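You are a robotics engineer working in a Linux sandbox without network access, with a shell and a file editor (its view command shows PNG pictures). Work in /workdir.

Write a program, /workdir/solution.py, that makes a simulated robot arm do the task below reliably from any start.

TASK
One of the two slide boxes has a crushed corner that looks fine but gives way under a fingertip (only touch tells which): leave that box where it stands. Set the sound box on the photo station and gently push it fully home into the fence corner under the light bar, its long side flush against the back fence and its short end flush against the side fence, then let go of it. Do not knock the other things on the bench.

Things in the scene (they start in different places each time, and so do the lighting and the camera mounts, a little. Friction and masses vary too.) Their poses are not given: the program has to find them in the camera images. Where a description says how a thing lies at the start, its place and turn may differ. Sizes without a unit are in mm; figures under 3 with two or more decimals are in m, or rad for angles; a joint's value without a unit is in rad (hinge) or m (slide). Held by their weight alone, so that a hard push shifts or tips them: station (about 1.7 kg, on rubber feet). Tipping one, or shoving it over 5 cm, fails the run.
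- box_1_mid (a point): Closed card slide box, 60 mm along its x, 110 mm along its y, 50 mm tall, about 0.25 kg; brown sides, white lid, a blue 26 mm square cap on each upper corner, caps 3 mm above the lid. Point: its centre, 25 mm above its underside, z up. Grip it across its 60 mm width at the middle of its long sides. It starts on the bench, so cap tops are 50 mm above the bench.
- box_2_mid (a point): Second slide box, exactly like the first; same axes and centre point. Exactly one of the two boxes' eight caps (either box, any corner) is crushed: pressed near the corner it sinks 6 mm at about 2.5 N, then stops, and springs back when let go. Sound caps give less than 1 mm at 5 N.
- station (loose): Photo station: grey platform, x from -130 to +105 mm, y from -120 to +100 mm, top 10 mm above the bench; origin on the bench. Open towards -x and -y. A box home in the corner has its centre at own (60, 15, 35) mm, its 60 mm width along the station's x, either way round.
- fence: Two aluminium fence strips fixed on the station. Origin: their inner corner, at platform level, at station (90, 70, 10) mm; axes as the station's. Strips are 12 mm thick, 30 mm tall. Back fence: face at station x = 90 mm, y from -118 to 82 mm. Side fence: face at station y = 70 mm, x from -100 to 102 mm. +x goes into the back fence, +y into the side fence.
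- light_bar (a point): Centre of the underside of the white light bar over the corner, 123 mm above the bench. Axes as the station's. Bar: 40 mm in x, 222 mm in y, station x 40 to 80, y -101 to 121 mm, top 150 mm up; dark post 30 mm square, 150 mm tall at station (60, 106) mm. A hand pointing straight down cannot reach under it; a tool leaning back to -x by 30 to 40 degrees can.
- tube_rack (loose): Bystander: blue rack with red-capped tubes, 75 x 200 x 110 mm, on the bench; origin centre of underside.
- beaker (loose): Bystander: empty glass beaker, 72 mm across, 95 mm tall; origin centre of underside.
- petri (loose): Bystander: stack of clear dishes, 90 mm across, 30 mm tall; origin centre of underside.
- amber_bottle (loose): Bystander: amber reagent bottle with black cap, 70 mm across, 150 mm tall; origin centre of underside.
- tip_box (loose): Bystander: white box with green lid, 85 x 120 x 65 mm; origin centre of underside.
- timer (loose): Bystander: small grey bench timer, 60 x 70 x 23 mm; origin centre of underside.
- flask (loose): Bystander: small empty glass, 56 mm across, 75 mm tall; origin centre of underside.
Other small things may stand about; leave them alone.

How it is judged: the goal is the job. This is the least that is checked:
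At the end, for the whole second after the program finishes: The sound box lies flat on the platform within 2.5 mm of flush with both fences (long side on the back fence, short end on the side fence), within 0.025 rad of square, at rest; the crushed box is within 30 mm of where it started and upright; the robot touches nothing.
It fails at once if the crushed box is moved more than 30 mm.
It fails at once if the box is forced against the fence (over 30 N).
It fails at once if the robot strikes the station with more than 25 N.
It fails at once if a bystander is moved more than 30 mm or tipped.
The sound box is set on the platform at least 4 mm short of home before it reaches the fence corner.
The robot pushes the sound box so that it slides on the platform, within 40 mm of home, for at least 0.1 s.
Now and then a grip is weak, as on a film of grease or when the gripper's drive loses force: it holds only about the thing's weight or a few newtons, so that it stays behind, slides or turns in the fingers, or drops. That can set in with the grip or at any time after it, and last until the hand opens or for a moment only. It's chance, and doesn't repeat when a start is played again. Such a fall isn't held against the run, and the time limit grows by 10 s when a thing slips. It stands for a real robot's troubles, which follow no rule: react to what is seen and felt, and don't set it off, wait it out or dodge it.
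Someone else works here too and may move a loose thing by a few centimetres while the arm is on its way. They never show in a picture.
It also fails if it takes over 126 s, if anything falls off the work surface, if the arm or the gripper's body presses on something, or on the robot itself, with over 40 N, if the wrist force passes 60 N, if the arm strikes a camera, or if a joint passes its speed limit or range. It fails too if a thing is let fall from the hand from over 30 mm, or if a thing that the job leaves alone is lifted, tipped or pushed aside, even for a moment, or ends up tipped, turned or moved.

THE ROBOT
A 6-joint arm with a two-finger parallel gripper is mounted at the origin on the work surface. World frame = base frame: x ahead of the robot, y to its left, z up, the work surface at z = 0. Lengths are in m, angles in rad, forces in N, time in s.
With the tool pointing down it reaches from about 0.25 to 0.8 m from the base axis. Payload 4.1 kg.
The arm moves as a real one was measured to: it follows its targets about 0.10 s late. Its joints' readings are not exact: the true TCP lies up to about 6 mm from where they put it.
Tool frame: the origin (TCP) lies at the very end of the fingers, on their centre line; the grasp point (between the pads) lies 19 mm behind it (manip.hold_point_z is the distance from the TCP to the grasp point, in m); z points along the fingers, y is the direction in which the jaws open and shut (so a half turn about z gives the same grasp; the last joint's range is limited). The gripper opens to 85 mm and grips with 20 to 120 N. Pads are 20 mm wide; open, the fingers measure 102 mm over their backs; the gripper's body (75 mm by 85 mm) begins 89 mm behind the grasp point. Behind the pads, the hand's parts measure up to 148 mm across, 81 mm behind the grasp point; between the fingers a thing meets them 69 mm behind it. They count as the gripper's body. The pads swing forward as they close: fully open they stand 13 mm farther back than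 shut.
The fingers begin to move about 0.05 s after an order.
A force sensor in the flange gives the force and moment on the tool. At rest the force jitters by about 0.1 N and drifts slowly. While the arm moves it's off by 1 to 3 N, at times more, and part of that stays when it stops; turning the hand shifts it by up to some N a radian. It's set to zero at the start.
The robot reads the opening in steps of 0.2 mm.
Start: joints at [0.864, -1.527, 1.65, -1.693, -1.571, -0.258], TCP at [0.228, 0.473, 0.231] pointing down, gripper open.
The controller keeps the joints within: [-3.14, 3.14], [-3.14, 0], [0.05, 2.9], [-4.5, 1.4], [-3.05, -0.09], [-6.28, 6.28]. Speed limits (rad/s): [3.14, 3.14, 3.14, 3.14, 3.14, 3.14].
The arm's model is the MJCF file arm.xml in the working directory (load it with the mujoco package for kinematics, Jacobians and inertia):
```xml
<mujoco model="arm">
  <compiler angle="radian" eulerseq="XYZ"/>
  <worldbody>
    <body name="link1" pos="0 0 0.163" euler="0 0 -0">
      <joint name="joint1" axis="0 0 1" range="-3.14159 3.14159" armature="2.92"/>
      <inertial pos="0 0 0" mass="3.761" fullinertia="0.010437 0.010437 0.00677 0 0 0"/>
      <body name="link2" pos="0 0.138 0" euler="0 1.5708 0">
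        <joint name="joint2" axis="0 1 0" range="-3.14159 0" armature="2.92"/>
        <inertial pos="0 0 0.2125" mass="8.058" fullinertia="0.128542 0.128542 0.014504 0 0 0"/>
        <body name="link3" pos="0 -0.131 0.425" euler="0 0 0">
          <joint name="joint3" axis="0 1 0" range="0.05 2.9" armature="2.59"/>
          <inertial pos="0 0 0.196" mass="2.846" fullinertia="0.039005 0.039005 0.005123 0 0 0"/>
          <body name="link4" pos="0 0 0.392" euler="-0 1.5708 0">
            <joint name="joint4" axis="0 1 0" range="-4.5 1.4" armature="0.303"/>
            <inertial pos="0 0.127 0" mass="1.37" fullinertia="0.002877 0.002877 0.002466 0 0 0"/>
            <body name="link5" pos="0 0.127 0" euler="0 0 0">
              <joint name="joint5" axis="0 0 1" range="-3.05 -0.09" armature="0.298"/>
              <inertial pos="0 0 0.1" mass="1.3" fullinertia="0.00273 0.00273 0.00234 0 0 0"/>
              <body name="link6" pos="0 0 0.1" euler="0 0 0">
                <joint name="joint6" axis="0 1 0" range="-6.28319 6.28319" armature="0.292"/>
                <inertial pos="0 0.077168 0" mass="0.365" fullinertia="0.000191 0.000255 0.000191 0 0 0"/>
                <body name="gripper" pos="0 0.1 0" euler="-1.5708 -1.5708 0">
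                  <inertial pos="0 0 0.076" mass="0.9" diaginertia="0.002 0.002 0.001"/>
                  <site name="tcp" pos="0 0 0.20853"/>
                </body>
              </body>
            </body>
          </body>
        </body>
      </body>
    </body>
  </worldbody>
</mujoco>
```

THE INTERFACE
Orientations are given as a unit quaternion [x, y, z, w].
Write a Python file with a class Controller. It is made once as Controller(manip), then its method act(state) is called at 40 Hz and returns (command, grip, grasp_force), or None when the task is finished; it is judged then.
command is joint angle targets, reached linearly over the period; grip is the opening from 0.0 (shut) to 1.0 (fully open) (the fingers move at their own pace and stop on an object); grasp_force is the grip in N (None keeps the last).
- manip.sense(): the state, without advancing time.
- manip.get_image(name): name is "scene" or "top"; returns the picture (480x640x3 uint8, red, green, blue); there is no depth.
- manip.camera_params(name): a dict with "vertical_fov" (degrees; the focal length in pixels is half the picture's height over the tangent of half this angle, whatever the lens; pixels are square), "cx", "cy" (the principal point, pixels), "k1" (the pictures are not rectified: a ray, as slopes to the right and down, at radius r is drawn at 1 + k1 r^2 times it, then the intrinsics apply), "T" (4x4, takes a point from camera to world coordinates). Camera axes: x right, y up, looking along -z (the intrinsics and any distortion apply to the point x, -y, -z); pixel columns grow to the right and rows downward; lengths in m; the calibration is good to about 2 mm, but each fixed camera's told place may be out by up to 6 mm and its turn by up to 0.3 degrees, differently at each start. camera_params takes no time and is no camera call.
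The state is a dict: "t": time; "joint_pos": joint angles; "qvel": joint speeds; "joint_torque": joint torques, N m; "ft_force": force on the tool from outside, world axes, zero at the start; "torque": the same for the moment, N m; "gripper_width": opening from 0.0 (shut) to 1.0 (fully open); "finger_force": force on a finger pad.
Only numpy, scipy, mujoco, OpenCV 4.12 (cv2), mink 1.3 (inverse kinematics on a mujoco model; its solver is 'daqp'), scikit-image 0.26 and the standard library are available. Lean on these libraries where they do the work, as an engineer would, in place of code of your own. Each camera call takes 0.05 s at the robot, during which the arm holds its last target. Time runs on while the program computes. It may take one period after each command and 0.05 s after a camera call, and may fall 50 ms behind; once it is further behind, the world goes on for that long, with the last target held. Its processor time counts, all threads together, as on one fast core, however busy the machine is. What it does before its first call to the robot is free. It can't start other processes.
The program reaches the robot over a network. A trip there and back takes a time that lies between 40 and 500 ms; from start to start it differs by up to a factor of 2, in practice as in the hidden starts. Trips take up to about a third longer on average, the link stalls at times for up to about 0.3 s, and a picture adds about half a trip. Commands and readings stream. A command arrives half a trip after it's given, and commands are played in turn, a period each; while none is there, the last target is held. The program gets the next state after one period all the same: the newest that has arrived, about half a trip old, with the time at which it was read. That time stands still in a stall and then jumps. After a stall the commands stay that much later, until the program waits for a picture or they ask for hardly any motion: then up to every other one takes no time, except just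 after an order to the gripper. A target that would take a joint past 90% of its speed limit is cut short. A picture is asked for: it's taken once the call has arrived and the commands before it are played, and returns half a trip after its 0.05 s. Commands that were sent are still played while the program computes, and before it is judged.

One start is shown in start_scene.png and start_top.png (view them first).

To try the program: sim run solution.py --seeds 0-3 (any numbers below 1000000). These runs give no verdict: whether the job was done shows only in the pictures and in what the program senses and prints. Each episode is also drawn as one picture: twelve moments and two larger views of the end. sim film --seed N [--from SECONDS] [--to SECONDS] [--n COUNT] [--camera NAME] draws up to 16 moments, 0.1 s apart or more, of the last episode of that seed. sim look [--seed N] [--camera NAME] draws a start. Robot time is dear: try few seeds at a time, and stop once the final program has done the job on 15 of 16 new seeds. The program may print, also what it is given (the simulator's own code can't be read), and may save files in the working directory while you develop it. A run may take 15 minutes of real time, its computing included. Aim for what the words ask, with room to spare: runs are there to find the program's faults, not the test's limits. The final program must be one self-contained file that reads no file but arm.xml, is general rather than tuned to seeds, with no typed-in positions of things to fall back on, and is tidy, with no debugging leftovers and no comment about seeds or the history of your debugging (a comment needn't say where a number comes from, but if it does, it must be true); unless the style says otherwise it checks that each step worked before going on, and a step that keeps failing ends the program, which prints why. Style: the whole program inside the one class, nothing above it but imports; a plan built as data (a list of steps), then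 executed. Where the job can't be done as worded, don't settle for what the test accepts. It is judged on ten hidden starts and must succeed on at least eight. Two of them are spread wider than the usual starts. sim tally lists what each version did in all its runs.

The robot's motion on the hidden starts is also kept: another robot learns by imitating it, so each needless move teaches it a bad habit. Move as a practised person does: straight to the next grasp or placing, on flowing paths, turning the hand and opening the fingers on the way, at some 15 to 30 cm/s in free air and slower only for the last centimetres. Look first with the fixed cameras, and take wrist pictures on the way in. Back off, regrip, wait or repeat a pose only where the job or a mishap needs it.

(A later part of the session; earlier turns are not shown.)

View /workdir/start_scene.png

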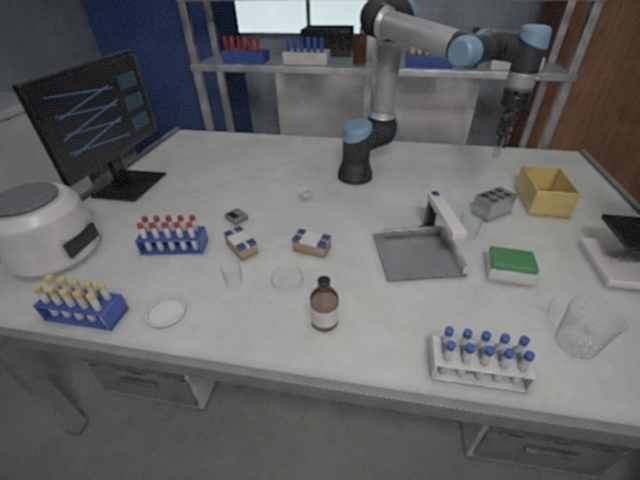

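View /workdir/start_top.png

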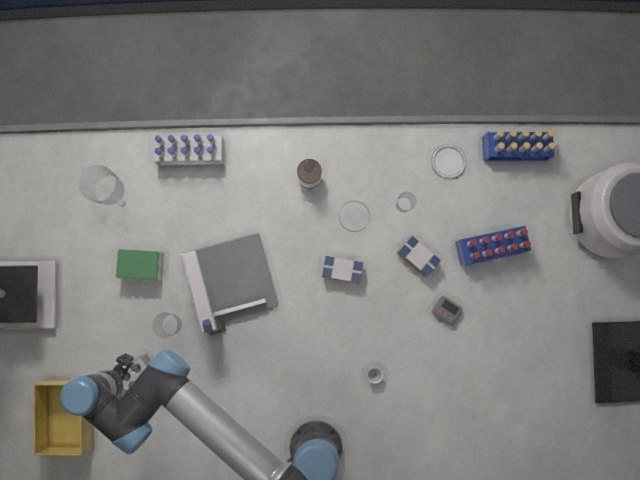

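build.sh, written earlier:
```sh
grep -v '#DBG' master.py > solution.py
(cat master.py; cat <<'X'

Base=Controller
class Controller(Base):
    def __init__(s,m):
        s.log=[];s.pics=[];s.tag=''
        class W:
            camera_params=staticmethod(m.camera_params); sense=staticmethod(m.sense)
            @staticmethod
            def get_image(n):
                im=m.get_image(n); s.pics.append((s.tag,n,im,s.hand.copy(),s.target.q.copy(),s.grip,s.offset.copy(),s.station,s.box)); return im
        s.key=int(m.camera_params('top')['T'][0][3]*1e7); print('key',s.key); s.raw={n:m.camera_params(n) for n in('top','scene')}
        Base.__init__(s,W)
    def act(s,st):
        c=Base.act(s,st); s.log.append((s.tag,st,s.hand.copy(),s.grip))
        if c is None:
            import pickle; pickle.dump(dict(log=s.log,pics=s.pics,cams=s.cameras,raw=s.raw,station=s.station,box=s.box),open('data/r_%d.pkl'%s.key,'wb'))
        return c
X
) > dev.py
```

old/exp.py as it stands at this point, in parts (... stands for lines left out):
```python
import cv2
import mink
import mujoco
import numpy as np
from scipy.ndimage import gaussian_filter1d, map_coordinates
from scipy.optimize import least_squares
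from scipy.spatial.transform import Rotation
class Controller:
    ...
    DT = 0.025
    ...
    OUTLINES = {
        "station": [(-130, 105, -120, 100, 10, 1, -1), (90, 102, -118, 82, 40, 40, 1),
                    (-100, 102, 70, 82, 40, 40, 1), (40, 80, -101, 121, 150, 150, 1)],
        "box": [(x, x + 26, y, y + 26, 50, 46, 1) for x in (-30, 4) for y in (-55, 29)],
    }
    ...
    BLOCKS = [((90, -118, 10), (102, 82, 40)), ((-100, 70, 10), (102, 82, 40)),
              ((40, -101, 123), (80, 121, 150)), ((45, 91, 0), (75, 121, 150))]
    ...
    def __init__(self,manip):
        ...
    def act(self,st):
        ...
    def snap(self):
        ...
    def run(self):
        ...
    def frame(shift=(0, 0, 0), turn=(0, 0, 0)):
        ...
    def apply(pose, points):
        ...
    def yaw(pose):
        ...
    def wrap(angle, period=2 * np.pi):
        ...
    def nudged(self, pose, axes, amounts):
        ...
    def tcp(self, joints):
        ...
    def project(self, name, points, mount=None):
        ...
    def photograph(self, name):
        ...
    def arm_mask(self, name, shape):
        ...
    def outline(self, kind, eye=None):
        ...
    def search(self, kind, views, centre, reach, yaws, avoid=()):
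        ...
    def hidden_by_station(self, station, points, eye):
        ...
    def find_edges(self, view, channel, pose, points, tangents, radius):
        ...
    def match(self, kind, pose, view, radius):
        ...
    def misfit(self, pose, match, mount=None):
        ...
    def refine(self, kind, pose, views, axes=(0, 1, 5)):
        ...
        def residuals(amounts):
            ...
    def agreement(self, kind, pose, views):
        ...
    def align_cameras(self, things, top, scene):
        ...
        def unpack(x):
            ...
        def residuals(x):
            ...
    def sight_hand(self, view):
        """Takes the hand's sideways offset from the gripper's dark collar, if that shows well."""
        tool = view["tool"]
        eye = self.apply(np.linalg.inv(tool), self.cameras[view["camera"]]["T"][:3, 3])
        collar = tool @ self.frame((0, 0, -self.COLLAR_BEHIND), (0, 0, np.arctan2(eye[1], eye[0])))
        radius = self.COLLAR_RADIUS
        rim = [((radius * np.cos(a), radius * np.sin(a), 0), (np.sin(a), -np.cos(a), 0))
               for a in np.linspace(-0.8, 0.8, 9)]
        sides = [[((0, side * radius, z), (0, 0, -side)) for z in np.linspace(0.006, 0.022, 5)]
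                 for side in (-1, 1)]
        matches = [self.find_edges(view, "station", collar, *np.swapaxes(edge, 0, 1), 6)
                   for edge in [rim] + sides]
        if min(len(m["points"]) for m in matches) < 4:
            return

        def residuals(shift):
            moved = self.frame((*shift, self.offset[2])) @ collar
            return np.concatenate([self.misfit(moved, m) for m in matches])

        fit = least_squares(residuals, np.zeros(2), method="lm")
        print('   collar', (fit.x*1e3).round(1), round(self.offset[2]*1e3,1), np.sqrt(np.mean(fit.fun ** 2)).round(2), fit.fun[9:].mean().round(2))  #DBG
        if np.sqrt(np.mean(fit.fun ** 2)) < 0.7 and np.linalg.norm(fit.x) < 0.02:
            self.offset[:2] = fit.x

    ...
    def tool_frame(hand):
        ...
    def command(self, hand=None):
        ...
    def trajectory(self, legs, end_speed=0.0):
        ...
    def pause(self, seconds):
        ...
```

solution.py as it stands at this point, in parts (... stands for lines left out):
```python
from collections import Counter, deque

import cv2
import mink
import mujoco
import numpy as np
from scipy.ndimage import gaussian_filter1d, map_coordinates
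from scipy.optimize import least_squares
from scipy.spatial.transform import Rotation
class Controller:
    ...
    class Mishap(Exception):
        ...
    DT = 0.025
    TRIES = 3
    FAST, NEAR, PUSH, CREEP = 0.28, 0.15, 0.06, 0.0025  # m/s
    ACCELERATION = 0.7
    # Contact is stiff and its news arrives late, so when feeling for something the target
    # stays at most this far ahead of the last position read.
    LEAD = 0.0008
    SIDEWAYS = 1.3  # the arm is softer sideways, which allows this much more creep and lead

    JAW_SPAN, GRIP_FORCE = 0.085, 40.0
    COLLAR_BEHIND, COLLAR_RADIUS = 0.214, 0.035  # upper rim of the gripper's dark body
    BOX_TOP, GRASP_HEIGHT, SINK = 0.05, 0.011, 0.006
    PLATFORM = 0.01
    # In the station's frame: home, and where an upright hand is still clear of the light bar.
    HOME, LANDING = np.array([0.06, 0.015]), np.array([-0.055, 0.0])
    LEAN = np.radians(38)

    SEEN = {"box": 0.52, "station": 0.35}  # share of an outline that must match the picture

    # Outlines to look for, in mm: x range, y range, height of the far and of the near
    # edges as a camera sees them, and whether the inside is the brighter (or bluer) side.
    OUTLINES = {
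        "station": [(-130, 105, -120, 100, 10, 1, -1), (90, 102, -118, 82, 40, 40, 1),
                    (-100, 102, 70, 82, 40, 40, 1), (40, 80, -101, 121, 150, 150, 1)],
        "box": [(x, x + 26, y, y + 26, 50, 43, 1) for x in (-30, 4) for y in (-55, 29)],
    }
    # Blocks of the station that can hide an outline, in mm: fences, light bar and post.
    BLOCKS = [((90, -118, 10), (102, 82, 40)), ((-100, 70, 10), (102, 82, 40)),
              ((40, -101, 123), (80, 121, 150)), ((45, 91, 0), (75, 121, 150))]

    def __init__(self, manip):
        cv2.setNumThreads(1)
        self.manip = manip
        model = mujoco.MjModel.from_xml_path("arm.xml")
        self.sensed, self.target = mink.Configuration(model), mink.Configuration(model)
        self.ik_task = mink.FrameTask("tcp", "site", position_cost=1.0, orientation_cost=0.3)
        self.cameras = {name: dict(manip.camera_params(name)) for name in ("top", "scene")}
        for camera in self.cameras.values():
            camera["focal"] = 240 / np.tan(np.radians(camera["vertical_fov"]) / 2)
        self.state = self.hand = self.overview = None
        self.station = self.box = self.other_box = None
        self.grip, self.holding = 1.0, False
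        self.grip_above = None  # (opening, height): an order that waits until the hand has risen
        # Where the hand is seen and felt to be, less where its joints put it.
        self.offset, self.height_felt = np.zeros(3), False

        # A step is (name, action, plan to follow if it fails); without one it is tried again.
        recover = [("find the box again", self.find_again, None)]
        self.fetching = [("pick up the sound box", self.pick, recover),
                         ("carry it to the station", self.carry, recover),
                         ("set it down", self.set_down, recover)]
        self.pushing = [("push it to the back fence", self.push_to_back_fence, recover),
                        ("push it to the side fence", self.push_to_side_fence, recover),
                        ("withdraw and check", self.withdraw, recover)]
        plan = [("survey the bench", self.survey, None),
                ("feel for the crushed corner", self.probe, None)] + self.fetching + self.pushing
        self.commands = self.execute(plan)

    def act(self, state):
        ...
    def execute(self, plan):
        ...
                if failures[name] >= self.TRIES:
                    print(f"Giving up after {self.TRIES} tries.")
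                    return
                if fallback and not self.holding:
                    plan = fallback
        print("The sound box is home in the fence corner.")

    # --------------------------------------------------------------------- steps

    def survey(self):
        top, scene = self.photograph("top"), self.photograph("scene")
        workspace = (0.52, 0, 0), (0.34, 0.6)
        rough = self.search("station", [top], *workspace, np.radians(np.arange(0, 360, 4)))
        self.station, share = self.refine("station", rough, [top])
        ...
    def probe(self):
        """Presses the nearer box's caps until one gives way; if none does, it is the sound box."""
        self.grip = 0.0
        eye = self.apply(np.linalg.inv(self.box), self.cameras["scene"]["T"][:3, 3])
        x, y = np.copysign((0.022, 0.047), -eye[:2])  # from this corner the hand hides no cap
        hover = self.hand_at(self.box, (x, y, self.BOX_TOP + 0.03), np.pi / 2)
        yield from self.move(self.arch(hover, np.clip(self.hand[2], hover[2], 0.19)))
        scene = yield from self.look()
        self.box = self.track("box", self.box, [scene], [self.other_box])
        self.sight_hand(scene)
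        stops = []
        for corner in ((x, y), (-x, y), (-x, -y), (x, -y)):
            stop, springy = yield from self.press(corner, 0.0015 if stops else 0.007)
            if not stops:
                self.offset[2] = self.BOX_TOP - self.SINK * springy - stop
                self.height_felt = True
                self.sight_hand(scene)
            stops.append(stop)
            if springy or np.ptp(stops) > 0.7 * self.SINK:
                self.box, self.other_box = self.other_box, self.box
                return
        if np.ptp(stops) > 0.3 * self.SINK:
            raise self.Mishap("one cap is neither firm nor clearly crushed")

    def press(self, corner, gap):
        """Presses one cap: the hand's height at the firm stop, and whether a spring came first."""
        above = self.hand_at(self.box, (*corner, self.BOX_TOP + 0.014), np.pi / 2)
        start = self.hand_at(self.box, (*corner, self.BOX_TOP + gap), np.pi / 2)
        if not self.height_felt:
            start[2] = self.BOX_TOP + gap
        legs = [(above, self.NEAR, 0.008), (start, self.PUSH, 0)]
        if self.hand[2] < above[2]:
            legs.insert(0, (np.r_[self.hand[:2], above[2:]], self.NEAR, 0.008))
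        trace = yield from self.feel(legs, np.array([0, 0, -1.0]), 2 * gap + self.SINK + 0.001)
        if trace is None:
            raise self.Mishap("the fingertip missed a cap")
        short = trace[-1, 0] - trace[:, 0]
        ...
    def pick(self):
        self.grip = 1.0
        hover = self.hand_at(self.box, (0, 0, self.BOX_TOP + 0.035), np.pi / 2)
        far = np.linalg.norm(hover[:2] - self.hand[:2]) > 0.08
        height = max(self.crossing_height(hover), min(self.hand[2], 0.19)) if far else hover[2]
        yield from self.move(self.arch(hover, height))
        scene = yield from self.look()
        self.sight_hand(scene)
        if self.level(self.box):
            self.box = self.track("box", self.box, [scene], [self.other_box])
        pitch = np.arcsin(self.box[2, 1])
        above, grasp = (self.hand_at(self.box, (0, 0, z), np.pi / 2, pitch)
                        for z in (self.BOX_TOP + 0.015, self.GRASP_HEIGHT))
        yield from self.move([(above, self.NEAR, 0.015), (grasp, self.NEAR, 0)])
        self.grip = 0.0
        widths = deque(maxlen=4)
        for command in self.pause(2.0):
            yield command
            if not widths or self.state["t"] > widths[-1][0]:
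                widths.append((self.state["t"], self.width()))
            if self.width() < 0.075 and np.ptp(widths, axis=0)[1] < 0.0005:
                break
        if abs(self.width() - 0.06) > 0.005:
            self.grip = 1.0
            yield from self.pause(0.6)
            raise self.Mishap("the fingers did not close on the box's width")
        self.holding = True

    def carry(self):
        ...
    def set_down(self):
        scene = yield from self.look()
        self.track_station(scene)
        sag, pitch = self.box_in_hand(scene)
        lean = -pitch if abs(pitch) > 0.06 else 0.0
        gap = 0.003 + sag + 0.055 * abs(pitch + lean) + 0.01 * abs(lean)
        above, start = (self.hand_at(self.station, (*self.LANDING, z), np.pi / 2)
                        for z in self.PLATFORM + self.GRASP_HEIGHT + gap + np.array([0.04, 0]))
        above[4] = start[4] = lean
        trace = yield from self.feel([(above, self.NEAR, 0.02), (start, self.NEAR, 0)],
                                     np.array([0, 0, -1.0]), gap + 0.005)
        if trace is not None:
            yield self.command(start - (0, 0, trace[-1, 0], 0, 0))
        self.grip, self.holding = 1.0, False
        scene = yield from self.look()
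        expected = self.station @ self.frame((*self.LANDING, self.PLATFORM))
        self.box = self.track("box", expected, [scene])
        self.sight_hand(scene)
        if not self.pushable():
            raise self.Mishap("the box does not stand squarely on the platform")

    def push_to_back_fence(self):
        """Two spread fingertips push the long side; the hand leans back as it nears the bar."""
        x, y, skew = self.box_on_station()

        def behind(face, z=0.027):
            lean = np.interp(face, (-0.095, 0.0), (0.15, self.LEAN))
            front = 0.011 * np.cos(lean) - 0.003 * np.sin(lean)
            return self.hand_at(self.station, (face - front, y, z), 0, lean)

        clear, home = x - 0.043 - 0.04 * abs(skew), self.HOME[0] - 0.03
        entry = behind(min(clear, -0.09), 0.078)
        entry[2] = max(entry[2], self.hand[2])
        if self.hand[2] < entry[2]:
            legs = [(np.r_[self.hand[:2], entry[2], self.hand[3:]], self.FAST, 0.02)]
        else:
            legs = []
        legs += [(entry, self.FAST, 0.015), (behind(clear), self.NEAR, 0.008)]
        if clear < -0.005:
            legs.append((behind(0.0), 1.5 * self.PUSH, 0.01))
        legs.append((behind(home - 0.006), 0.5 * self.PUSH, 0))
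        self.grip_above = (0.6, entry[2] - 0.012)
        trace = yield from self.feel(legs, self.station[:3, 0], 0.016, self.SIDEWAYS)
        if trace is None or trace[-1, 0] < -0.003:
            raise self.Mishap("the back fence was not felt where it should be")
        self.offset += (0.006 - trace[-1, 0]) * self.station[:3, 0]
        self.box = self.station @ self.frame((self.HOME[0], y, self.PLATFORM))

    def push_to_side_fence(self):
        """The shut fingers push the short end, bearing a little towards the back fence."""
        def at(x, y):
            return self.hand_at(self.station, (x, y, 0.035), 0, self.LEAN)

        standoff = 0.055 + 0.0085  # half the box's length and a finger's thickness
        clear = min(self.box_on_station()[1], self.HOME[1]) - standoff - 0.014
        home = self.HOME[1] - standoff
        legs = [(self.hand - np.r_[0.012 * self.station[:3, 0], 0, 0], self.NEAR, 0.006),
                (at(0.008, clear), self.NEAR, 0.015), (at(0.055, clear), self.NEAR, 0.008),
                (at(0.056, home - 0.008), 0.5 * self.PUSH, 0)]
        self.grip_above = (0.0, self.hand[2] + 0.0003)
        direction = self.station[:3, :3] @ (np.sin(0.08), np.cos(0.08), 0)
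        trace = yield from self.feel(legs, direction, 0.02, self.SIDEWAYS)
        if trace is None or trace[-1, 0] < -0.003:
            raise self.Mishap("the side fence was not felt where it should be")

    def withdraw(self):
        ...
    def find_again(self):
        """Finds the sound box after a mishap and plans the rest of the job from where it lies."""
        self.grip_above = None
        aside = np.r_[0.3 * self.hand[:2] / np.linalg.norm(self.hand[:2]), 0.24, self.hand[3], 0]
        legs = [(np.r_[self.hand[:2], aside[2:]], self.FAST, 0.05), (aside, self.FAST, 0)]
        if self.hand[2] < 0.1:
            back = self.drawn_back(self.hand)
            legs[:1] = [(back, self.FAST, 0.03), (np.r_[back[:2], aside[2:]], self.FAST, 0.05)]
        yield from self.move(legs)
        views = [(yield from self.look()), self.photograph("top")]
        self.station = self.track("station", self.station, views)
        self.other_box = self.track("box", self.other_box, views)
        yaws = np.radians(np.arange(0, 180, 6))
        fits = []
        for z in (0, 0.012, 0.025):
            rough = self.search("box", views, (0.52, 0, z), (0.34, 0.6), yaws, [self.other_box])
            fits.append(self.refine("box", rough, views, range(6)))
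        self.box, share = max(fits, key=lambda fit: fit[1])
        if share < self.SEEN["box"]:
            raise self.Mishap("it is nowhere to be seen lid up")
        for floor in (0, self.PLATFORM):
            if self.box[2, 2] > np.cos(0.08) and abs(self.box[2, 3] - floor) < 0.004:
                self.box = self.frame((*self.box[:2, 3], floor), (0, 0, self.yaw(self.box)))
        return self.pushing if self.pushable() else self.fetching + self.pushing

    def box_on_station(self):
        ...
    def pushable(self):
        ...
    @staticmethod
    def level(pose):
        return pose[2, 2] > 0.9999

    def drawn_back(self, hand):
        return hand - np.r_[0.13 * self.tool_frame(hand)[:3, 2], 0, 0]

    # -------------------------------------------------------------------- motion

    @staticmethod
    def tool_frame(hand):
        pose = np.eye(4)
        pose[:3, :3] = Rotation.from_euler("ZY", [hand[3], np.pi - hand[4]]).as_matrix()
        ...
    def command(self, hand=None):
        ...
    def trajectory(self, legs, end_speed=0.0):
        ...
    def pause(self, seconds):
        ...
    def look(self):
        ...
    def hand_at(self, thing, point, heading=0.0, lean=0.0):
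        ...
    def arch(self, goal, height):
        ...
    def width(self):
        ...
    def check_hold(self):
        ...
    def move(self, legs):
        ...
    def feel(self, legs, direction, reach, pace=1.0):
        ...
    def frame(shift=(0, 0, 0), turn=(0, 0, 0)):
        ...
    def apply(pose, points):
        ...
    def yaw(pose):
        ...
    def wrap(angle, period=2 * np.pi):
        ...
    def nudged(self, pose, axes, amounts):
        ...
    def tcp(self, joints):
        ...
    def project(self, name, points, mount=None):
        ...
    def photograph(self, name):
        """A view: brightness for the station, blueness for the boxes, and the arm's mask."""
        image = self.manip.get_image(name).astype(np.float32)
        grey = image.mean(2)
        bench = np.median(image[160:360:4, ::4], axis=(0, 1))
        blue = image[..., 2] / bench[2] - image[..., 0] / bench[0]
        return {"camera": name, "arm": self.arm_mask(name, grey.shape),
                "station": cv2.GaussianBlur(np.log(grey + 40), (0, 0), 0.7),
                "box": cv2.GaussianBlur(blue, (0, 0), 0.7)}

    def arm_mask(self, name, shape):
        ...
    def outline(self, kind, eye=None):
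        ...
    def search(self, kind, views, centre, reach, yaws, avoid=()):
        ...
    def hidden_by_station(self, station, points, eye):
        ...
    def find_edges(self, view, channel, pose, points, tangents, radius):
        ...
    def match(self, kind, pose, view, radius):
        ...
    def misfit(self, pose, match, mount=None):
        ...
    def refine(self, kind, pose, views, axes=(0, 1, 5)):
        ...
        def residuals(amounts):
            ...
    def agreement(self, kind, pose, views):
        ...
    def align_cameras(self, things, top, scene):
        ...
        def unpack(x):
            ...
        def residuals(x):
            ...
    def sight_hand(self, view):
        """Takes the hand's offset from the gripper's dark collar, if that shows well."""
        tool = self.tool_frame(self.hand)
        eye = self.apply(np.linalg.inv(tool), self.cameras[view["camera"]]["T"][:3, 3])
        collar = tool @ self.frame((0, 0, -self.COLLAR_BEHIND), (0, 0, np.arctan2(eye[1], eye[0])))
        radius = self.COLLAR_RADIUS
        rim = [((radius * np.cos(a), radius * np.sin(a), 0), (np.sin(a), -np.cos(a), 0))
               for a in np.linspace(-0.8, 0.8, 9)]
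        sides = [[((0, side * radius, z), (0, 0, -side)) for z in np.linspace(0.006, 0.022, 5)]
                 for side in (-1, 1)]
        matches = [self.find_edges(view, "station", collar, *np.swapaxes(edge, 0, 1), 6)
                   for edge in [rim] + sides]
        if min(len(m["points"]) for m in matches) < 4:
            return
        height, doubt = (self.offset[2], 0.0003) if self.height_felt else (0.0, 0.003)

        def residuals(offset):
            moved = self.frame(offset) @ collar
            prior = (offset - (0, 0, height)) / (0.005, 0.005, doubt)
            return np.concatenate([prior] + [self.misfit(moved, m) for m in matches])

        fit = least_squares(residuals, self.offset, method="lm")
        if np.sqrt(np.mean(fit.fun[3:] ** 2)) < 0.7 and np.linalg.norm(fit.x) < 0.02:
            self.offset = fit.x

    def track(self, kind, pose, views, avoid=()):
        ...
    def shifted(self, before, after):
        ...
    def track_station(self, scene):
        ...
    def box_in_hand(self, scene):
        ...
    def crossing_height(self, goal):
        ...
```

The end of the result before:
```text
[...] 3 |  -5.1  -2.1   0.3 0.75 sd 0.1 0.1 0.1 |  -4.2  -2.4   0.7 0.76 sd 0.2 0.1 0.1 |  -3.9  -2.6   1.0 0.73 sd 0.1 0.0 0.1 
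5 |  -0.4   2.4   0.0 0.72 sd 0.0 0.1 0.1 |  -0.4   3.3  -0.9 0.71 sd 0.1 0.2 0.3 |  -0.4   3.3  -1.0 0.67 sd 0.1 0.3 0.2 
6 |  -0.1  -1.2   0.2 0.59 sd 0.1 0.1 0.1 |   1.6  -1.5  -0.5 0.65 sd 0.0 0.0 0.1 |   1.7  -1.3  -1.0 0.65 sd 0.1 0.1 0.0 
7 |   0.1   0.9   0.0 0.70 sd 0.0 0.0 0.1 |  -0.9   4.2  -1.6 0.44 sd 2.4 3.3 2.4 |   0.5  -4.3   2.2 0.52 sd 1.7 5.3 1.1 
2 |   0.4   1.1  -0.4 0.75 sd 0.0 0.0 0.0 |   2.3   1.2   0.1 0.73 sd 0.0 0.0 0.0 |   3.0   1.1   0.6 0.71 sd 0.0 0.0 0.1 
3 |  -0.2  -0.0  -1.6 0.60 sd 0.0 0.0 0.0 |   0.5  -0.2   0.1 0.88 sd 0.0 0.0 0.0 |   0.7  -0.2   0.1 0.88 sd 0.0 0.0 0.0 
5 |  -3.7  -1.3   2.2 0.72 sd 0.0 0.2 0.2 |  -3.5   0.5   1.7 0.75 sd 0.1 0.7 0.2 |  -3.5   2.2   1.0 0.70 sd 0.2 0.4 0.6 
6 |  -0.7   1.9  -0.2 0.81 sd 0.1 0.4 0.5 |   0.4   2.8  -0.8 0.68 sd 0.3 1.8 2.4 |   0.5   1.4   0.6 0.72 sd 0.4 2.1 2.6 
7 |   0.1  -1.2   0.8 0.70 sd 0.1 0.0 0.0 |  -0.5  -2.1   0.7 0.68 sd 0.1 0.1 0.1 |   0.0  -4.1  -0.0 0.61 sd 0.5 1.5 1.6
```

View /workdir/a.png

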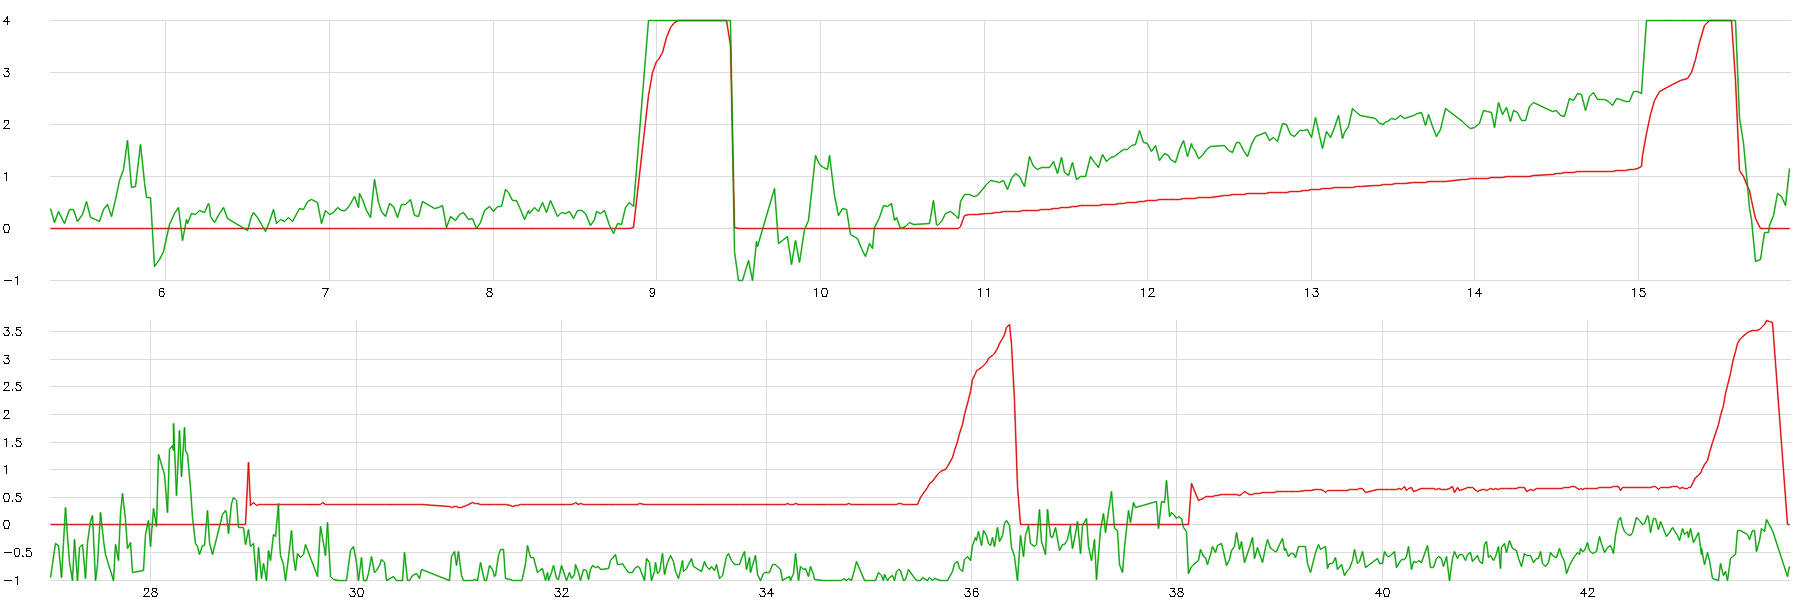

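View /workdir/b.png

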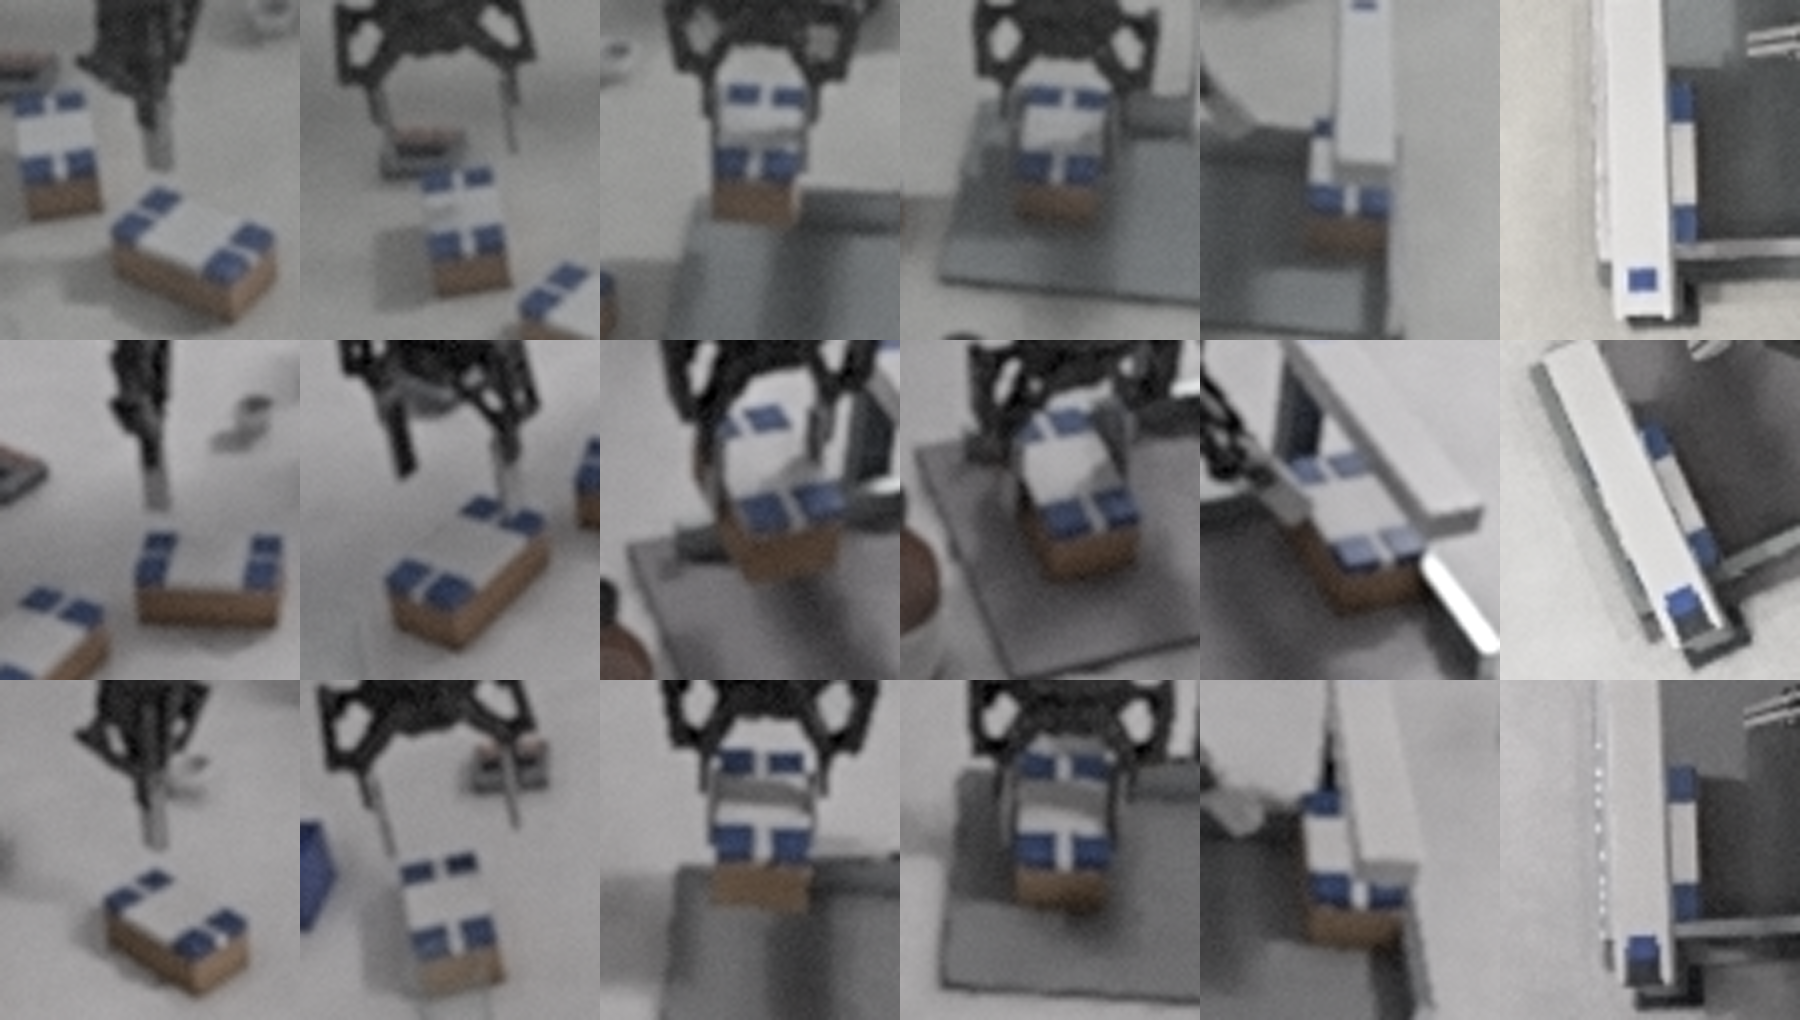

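```bash
cd /workdir; cat > ed.py <<'E'
s=open('master.py').read()
def rep(a,b,n=1):
    global s
    assert s.count(a)==n,(a,s.count(a)); s=s.replace(a,b)
def span(a,b,new):
    global s
    i=s.index(a); j=s.index(b,i); s=s[:i]+new+s[j:]
def save(): open('master.py','w').write(s)
E
python - <<'E'
from ed import *
rep('''        blue = image[..., 2] / bench[2] - image[..., 0] / bench[0]
        return {"camera": name, "arm": self.arm_mask(name, grey.shape),
''','''        # Colour is blurred, so in the slanted view darkness helps to part neighbouring caps.
        weight = 1.0 if name == "top" else 0.8
        blue = weight * image[..., 2] / bench[2] - image[..., 0] / bench[0]
        return {"camera": name, "arm": self.arm_mask(name, grey.shape),
                "tool": self.tool_frame(self.hand),
''')
rep("50, 43, 1)","50, 42, 1)")
rep('''        tool = self.tool_frame(self.hand)
        eye''','''        tool = view["tool"]
        eye''')
span("    def feel(","    # -------------------------------------------------------------","""    def feel(self, legs, direction, reach, pace=1.0, most_give=np.inf):
        \"\"\"Follows the legs, then creeps on in a direction until something firm resists.

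        Gives the distance crept and how much of it came after the pads first touched, and
        stops early once that is most_give. Gives None if nothing firm is within reach.
        \"\"\"
        origin, crept, touched = legs[-1][0], 0.0, np.inf
        approach = deque(self.trajectory(legs, self.CREEP * pace))
        unloaded = deque(maxlen=16)
        for _ in range(len(approach) + round((3 + 3 * reach / self.CREEP) / self.DT)):
            self.check_hold()
            moved = self.tcp(self.state["joint_pos"])[:3, 3] - origin[:3]
            depth, force = moved @ direction, -self.state["ft_force"] @ direction
            on_line = np.linalg.norm(moved - depth * direction) < 0.005
            if not on_line or depth < 0.0005 or not unloaded:
                unloaded.append(force)
            if on_line:
                pads = self.state["finger_force"]
                touched = min(touched, depth) if pads > 0.1 else np.inf
                # The wrist sensor errs while the arm moves fast, so it needs the pads' support.
                firm = 10.0 if pads < 1.4 else 4.2 if depth > -0.001 else 7.0
                if force - np.median(unloaded) > firm or depth - touched >= most_give:
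                    print('   felt', round(depth*1e3,2), 'give', round((depth-touched)*1e3,2), 'z', round((origin[2]+moved[2])*1e3,1), 'pads', round(pads,1))  #DBG
                    return depth, max(depth - touched, 0.0)
                if depth > reach:
                    break
            if approach:
                yield self.command(approach.popleft())
            else:
                allowed = max(depth, 0) * on_line + self.LEAD * pace
                crept += np.clip(allowed - crept, 0, self.CREEP * pace * self.DT)
                yield self.command(origin + np.r_[crept * direction, 0, 0])
        return None

""")
span("        stops = []","    def pick(",'''        for corner in ((x, y), (-x, y), (-x, -y), (x, -y)):
            top, give = yield from self.press(corner)
            self.offset[2] = self.BOX_TOP - top
            if not self.height_felt:
                self.height_felt = True
                self.sight_hand(scene)
            if give >= self.CRUSHED_GIVE:
                self.box, self.other_box = self.other_box, self.box
                return

    def press(self, corner):
        """Presses one cap: the hand's height at first touch, and how far the cap gave."""
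        above = self.hand_at(self.box, (*corner, self.BOX_TOP + 0.014), np.pi / 2)
        start, reach = self.hand_at(self.box, (*corner, self.BOX_TOP + 0.001), np.pi / 2), 0.006
        if not self.height_felt:
            start[2], reach = self.BOX_TOP + 0.0065, 0.017
        legs = [(above, self.NEAR, 0.008), (start, self.PUSH, 0)]
        if self.hand[2] < above[2]:
            legs.insert(0, (np.r_[self.hand[:2], above[2:]], self.NEAR, 0.008))
        felt = yield from self.feel(legs, self.DOWN, reach, most_give=self.CRUSHED_GIVE)
        if felt is None or (self.height_felt and felt[0] - felt[1] > 0.003):
            raise self.Mishap("the fingertip missed a cap")
        depth, give = felt
        return start[2] - depth + give, give

''')
rep("    BOX_TOP, GRASP_HEIGHT, SINK = 0.05, 0.011, 0.006\n    PLATFORM = 0.01\n","    BOX_TOP, GRASP_HEIGHT, PLATFORM = 0.05, 0.011, 0.01\n    CRUSHED_GIVE = 0.0022  # over twice what a sound cap gives, less than the step to the lid\n    DOWN = np.array([0.0, 0.0, -1.0])\n")
rep("SIDEWAYS = 1.3","SIDEWAYS = 1.8"); rep("0.085, 40.0","0.085, 35.0")
rep('''        self.grip = 0.0
        widths =''','''        for self.grip in np.r_[np.linspace(0.95, 0.8, 4), np.linspace(0.78, 0.66, 10)]:
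            yield self.command()
        self.grip = 0.0
        widths =''')
rep('''        if abs(self.width() - 0.06) > 0.005:''','''        if abs(self.width() - 0.059) > 0.005:''')
rep('''        gap = 0.003 + sag + 0.055''','''        gap = 0.0022 + 1.1 * sag + 0.055''')
rep("0.055 * abs(pitch + lean)","0.03 * abs(pitch + lean)")
span("        trace = yield from self.feel([(above","        self.grip, self.holding = 1.0, False\n        scene",'''        legs = [(above, self.NEAR, 0.02), (start, self.NEAR, 0)]
        felt = yield from self.feel(legs, self.DOWN, gap + 0.005)
        if felt:
            yield self.command(start - (0, 0, felt[0], 0, 0))
''')
rep('''        self.sight_hand(scene)
        print('   jaw-axis check', round(self.station[:3,0]@(self.box[:3,3]-self.hand[:3]-self.offset)*1e3,1))  #DBG
        if not self.pushable():
            raise self.Mishap("the box does not stand squarely on the platform")
''','''        if not self.pushable():
            raise self.Mishap("the box does not stand squarely on the platform")
        # The jaws had centred the box, so along them it shows where the hand really is.
        jaws = self.station[:3, 0]
        self.offset += jaws * np.clip(jaws @ (self.box - expected)[:3, 3], -0.005, 0.005)
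''')
rep("home - 0.006), 0.5","home - 0.004), 0.5")
rep('''trace = yield from self.feel(legs, self.station[:3, 0], 0.016, self.SIDEWAYS)
        if trace is None or trace[-1, 0] < -0.003:''','''felt = yield from self.feel(legs, self.station[:3, 0], 0.016, self.SIDEWAYS)
        if felt is None or felt[0] < -0.005:''')
rep("(0.006 - trace[-1, 0])","(0.004 - felt[0])")
rep('''trace = yield from self.feel(legs, direction, 0.02, self.SIDEWAYS)
        if trace is None or trace[-1, 0] < -0.003:''','''felt = yield from self.feel(legs, direction, 0.02, self.SIDEWAYS)
        if felt is None or felt[0] < -0.005:''')
rep("home - 0.008), 0.5","home - 0.005), 0.5")
rep('''        self.grip_above = None
        aside =''','''        self.grip_above = None
        if self.level(self.box) and not self.pushable():
            self.grip = 1.0
            scene = yield from self.look()
            with suppress(self.Mishap):
                seen = self.track("box", self.box, [scene], [self.other_box])
                if np.linalg.norm((seen - self.box)[:3, 3]) < 0.02:
                    self.box = seen
                    return self.fetching + self.pushing
        aside =''')
rep("from collections import Counter, deque\n","from collections import Counter, deque\nfrom contextlib import suppress\n")
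save()
E
sh build.sh; sim run dev.py --seeds 3-8 | grep -v drawn
```

```text
seed 3: ran (39.25 s, 0.47 s of it while the program computed)
  peaks (forces smoothed over 0.04 s; joint_speed as a share of its limit): {'wrist_N': 18.05, 'joint_speed': 0.54}; upsets: ['box_1 was moved 25 mm at 4.1 s']
  printed:
    key 4187242
    0.0 survey the bench
       [array([0.565, 0.131, 1.828]), array([ 0.422, -0.075,  0.162]), array([ 0.534, -0.327,  0.565])]
    1.1 feel for the crushed corner
       track box [ 1.4 -0.4  0. ] -0.002 0.88
       collar [ 1.7  1.  -1. ] 0.35
       felt 4.35 give 0.05 z 52.1 pads 2.8
       collar [-0.5  0.5 -2.2] 0.36
       felt 2.74 give 2.2 z 50.5 pads 0.6
    10.9 pick up the sound box
       gap to tall 0.184
       collar [ 2.1  1.4 -2.7] 0.4
       track box [-12.5  21.6   0. ] -0.027 0.84
       width 0.05818618266978922 38.353624641895294
    14.7 carry it to the station
       gap to tall 0.21
    17.1 set it down
       track station [-1.1 -0.1  0. ] -0.002 0.75
       in hand [ 2.  0. -4.] 0.029 0.8
       felt 6.65 give 56.66 z 24.5 pads 38.5
       track box [-0.1  2.4  0. ] 0.022 0.75
    22.0 push it to the back fence
       felt 9.12 give 119.16 z 29.6 pads 2.8
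    30.9 push it to the side fence
       felt 6.6 give 17.19 z 37.9 pads 2.8
    35.6 withdraw and check
       track station [-0.8  0.3  0. ] 0.002 0.74
       track box [-0.5  1.4  0. ] 0.02 0.64
       final 1.4 0.1 0.02
    The sound box is home in the fence corner.
seed 4: ran (36.71 s, 0.38 s of it while the program computed)
  peaks (forces smoothed over 0.04 s; joint_speed as a share of its limit): {'wrist_N': 16.14, 'joint_speed': 0.52}
  printed:
    key 3953212
    0.0 survey the bench
       [array([0.665, 0.204, 1.634]), array([ 0.453, -0.135,  2.794]), array([ 0.541, -0.243, -0.   ])]
    1.2 feel for the crushed corner
       track box [0.6 0.  0. ] 0.007 0.71
       collar [-0.2  1.4 -0.4] 0.4
       felt 4.07 give 0.04 z 52.4 pads 2.3
       collar [-3.8  0.2 -2.4] 0.4
       felt 2.76 give 2.24 z 50.7 pads 0.6
    11.3 pick up the sound box
       gap to tall 0.171
       collar [-2.3  0.9 -2.9] 0.16
       track box [0.4 0.6 0. ] -0.004 0.76
       width 0.05818618266978922 38.126815259456635
    14.7 carry it to the station
       gap to tall 0.17
    17.2 set it down
       track station [-0.3  0.8  0. ] -0.002 0.62
       in hand [-1.5  0.1  6.9] 0.098 0.8
       felt -1.72 give 49.2 z 28.8 pads 39.2
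       track box [-3.6  1.8  0. ] 0.012 0.81
    19.3 push it to the back fence
       felt 7.59 give 118.02 z 29.8 pads 2.5
    27.9 push it to the side fence
       felt 6.99 give 11.11 z 38.1 pads 2.9
    32.9 withdraw and check
       track station [-0.7  0.2  0. ] -0.0 0.75
       track box [0.3 3.3 0. ] -0.006 0.86
       final 3.3 -0.5 -0.006
    The sound box is home in the fence corner.
seed 5: ran (40.88 s, 0.44 s of it while the program computed)
  peaks (forces smoothed over 0.04 s; joint_speed as a share of its limit): {'wrist_N': 14.23, 'joint_speed': 0.56}
  printed:
    key 4042184
    0.0 survey the bench
       [array([0.538, 0.313, 1.711]), array([ 0.531, -0.146,  2.362]), array([ 0.532, -0.306,  2.795])]
    1.2 feel for the crushed corner
       track box [0.4 0.2 0. ] 0.003 0.75
       collar [ 3.   1.2 -2. ] 0.29
       felt 3.56 give 0.07 z 52.9 pads 2.6
       collar [ 1.2  0.7 -3. ] 0.29
       felt 0.72 give 0.15 z 53.3 pads 3.3
       felt 0.68 give 0.07 z 53.8 pads 2.1
       felt 1.42 give 0.08 z 53.4 pads 2.2
    13.3 pick up the sound box
       collar [ 3.   1.8 -3.5] 0.33
       track box [ 0.5 -0.9  0. ] -0.023 0.73
       width 0.05818618266978922 37.50562682747841
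    16.1 carry it to the station
       gap to tall 0.353
    18.4 set it down
       track station [-0.9  0.3  0. ] -0.001 0.73
       in hand [ -3.3   0.8 -16.7] -0.183 0.91
       felt 11.17 give 59.69 z 35.8 pads 38.6
       track box [-0.2 -0.8  0. ] -0.002 0.79
    25.0 push it to the back fence
       felt 7.13 give 120.08 z 30.3 pads 2.6
    33.0 push it to the side fence
       felt 6.53 give 14.17 z 38.8 pads 3.5
    37.4 withdraw and check
       track station [-0.8  0.8  0. ] 0.003 0.76
       track box [0.9 3.4 0. ] -0.026 0.71
       final 3.2 -1.3 -0.026
    The sound box is home in the fence corner.
seed 6: ran (41.46 s, 0.38 s of it while the program computed)
  peaks (forces smoothed over 0.04 s; joint_speed as a share of its limit): {'wrist_N': 17.17, 'joint_speed': 0.55}
  printed:
    key 4313850
    0.0 survey the bench
       [array([0.615, 0.297, 1.757]), array([ 0.507, -0.225,  0.824]), array([ 0.613, -0.337,  0.184])]
    0.9 feel for the crushed corner
       track box [ 0.6 -0.2  0. ] -0.005 0.69
       collar [ 2.3 -3.7 -1. ] 0.28
       felt 3.61 give 0.07 z 52.9 pads 2.2
       collar [-1.  -4.8 -3. ] 0.27
       felt 0.92 give 0.1 z 53.0 pads 2.6
       felt 0.26 give 0.06 z 53.9 pads 2.1
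       felt 1.17 give 0.04 z 53.8 pads 2.1
    12.8 pick up the sound box
       collar [-0.5 -5.2 -3.8] 0.34
       track box [0.3 0.3 0. ] -0.012 0.76
       width 0.05818618266978922 37.16177746653557
    15.7 carry it to the station
       gap to tall 0.177
    Could not carry it to the station: the box slipped out of the fingers.
    16.5 find the box again
       track box [5.5 5.6 0. ] 0.008 0.71
    16.7 pick up the sound box
       collar [-0.7 -4.3 -3.8] 0.26
       track box [0.1 0.2 0. ] -0.005 0.81
       width 0.05818618266978922 37.24730618298054
    19.8 carry it to the station
       gap to tall 0.175
    22.4 set it down
       track station [-0.6 -0.   0. ] -0.002 0.69
       in hand [ 1.4 -5.3 -6.4] 0.089 0.77
       felt 3.39 give 53.3 z 31.5 pads 38.7
       track box [0.1 3.4 0. ] 0.008 0.83
    25.7 push it to the back fence
       felt 7.02 give 116.21 z 30.5 pads 2.8
    33.3 push it to the side fence
       felt 7.88 give 15.02 z 39.0 pads 3.3
    38.2 withdraw and check
       track station [-0.5  0.1  0. ] -0.001 0.72
       track box [0.5 2.1 0. ] -0.014 0.75
       final 1.9 -0.9 -0.014
    The sound box is home in the fence corner.
seed 7: ran (34.09 s, 0.38 s of it while the program computed)
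  peaks (forces smoothed over 0.04 s; joint_speed as a share of its limit): {'wrist_N': 16.2, 'joint_speed': 0.51}
  printed:
    key 3910614
    0.0 survey the bench
       [array([0.465, 0.289, 1.692]), array([ 0.476, -0.081,  2.742]), array([ 0.459, -0.332,  2.222])]
    1.0 feel for the crushed corner
       track box [ 1. -1.  0.] -0.003 0.73
       collar [ 2.1  0.  -0.5] 0.39
       felt 4.07 give 0.03 z 52.4 pads 2.2
       collar [-1.4 -0.8 -2.4] 0.42
       felt 2.69 give 2.24 z 50.7 pads 0.6
    9.6 pick up the sound box
       gap to tall 0.118
       collar [ 2.9  0.4 -3. ] 0.4
       track box [ 0.4 -0.1  0. ] -0.01 0.73
       width 0.05837031615925058 36.32030189037323
    13.2 carry it to the station
       gap to tall 0.119
    16.0 set it down
       track station [-1.2  0.1  0. ] -0.003 0.63
       in hand [-1.9  0.   4. ] 0.048 0.7
       felt 2.51 give 56.15 z 25.1 pads 38.6
       track box [-3.6  4.2  0. ] -0.028 0.69
    18.9 push it to the back fence
       felt 10.35 give 117.94 z 29.8 pads 2.8
    27.3 push it to the side fence
       felt 4.22 give 11.2 z 38.2 pads 3.4
    30.8 withdraw and check
       track station [-0.3  0.1  0. ] -0.003 0.69
       track box [0.4 1.7 0. ] -0.022 0.68
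       final 1.6 -0.6 -0.022
    The sound box is home in the fence corner.
seed 8: ran (43.19 s, 0.44 s of it while the program computed)
  peaks (forces smoothed over 0.04 s; joint_speed as a share of its limit): {'wrist_N': 12.38, 'joint_speed': 0.55}; upsets: ['box_1 was moved 16 mm at 4.2 s']
  printed:
    key 4262180
    0.0 survey the bench
       [array([0.585, 0.155, 1.909]), array([ 0.504, -0.113,  0.273]), array([ 0.482, -0.299,  2.853])]
    1.2 feel for the crushed corner
       track box [ 9.2 13.   0. ] 0.007 0.85
       collar [ 2.1 -0.8 -1.3] 0.25
       felt 3.76 give 0.05 z 52.7 pads 1.8
       collar [-0.5 -1.3 -2.8] 0.26
       felt 0.69 give 0.1 z 53.1 pads 2.2
       felt 0.75 give 0.15 z 53.4 pads 2.4
       felt 1.45 give 0.07 z 53.1 pads 2.1
    13.7 pick up the sound box
       collar [-0.3 -2.8 -3.2] 0.19
       track box [-0.9 -0.5  0. ] -0.008 0.81
       width 0.05818618266978922 37.55704879760742
    16.5 carry it to the station
       gap to tall 0.368
    18.4 set it down
       track station [-0.5 -0.1  0. ] 0.004 0.55
       in hand [-6.4 -0.1 -6.6] 0.001 0.75
       felt 7.54 give 57.22 z 26.2 pads 38.6
       track box [3.3 6.5 0. ] -0.046 0.75
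    23.6 push it to the back fence
       felt 11.5 give 118.4 z 30.1 pads 2.2
    32.9 push it to the side fence
       felt 13.62 give 21.03 z 38.5 pads 3.2
    39.6 withdraw and check
       track station [-0.6  0.2  0. ] 0.004 0.54
       track box [-1.   1.5  0. ] 0.008 0.64
       final 1.8 0.4 0.008
    The sound box is home in the fence corner.
6 run
```

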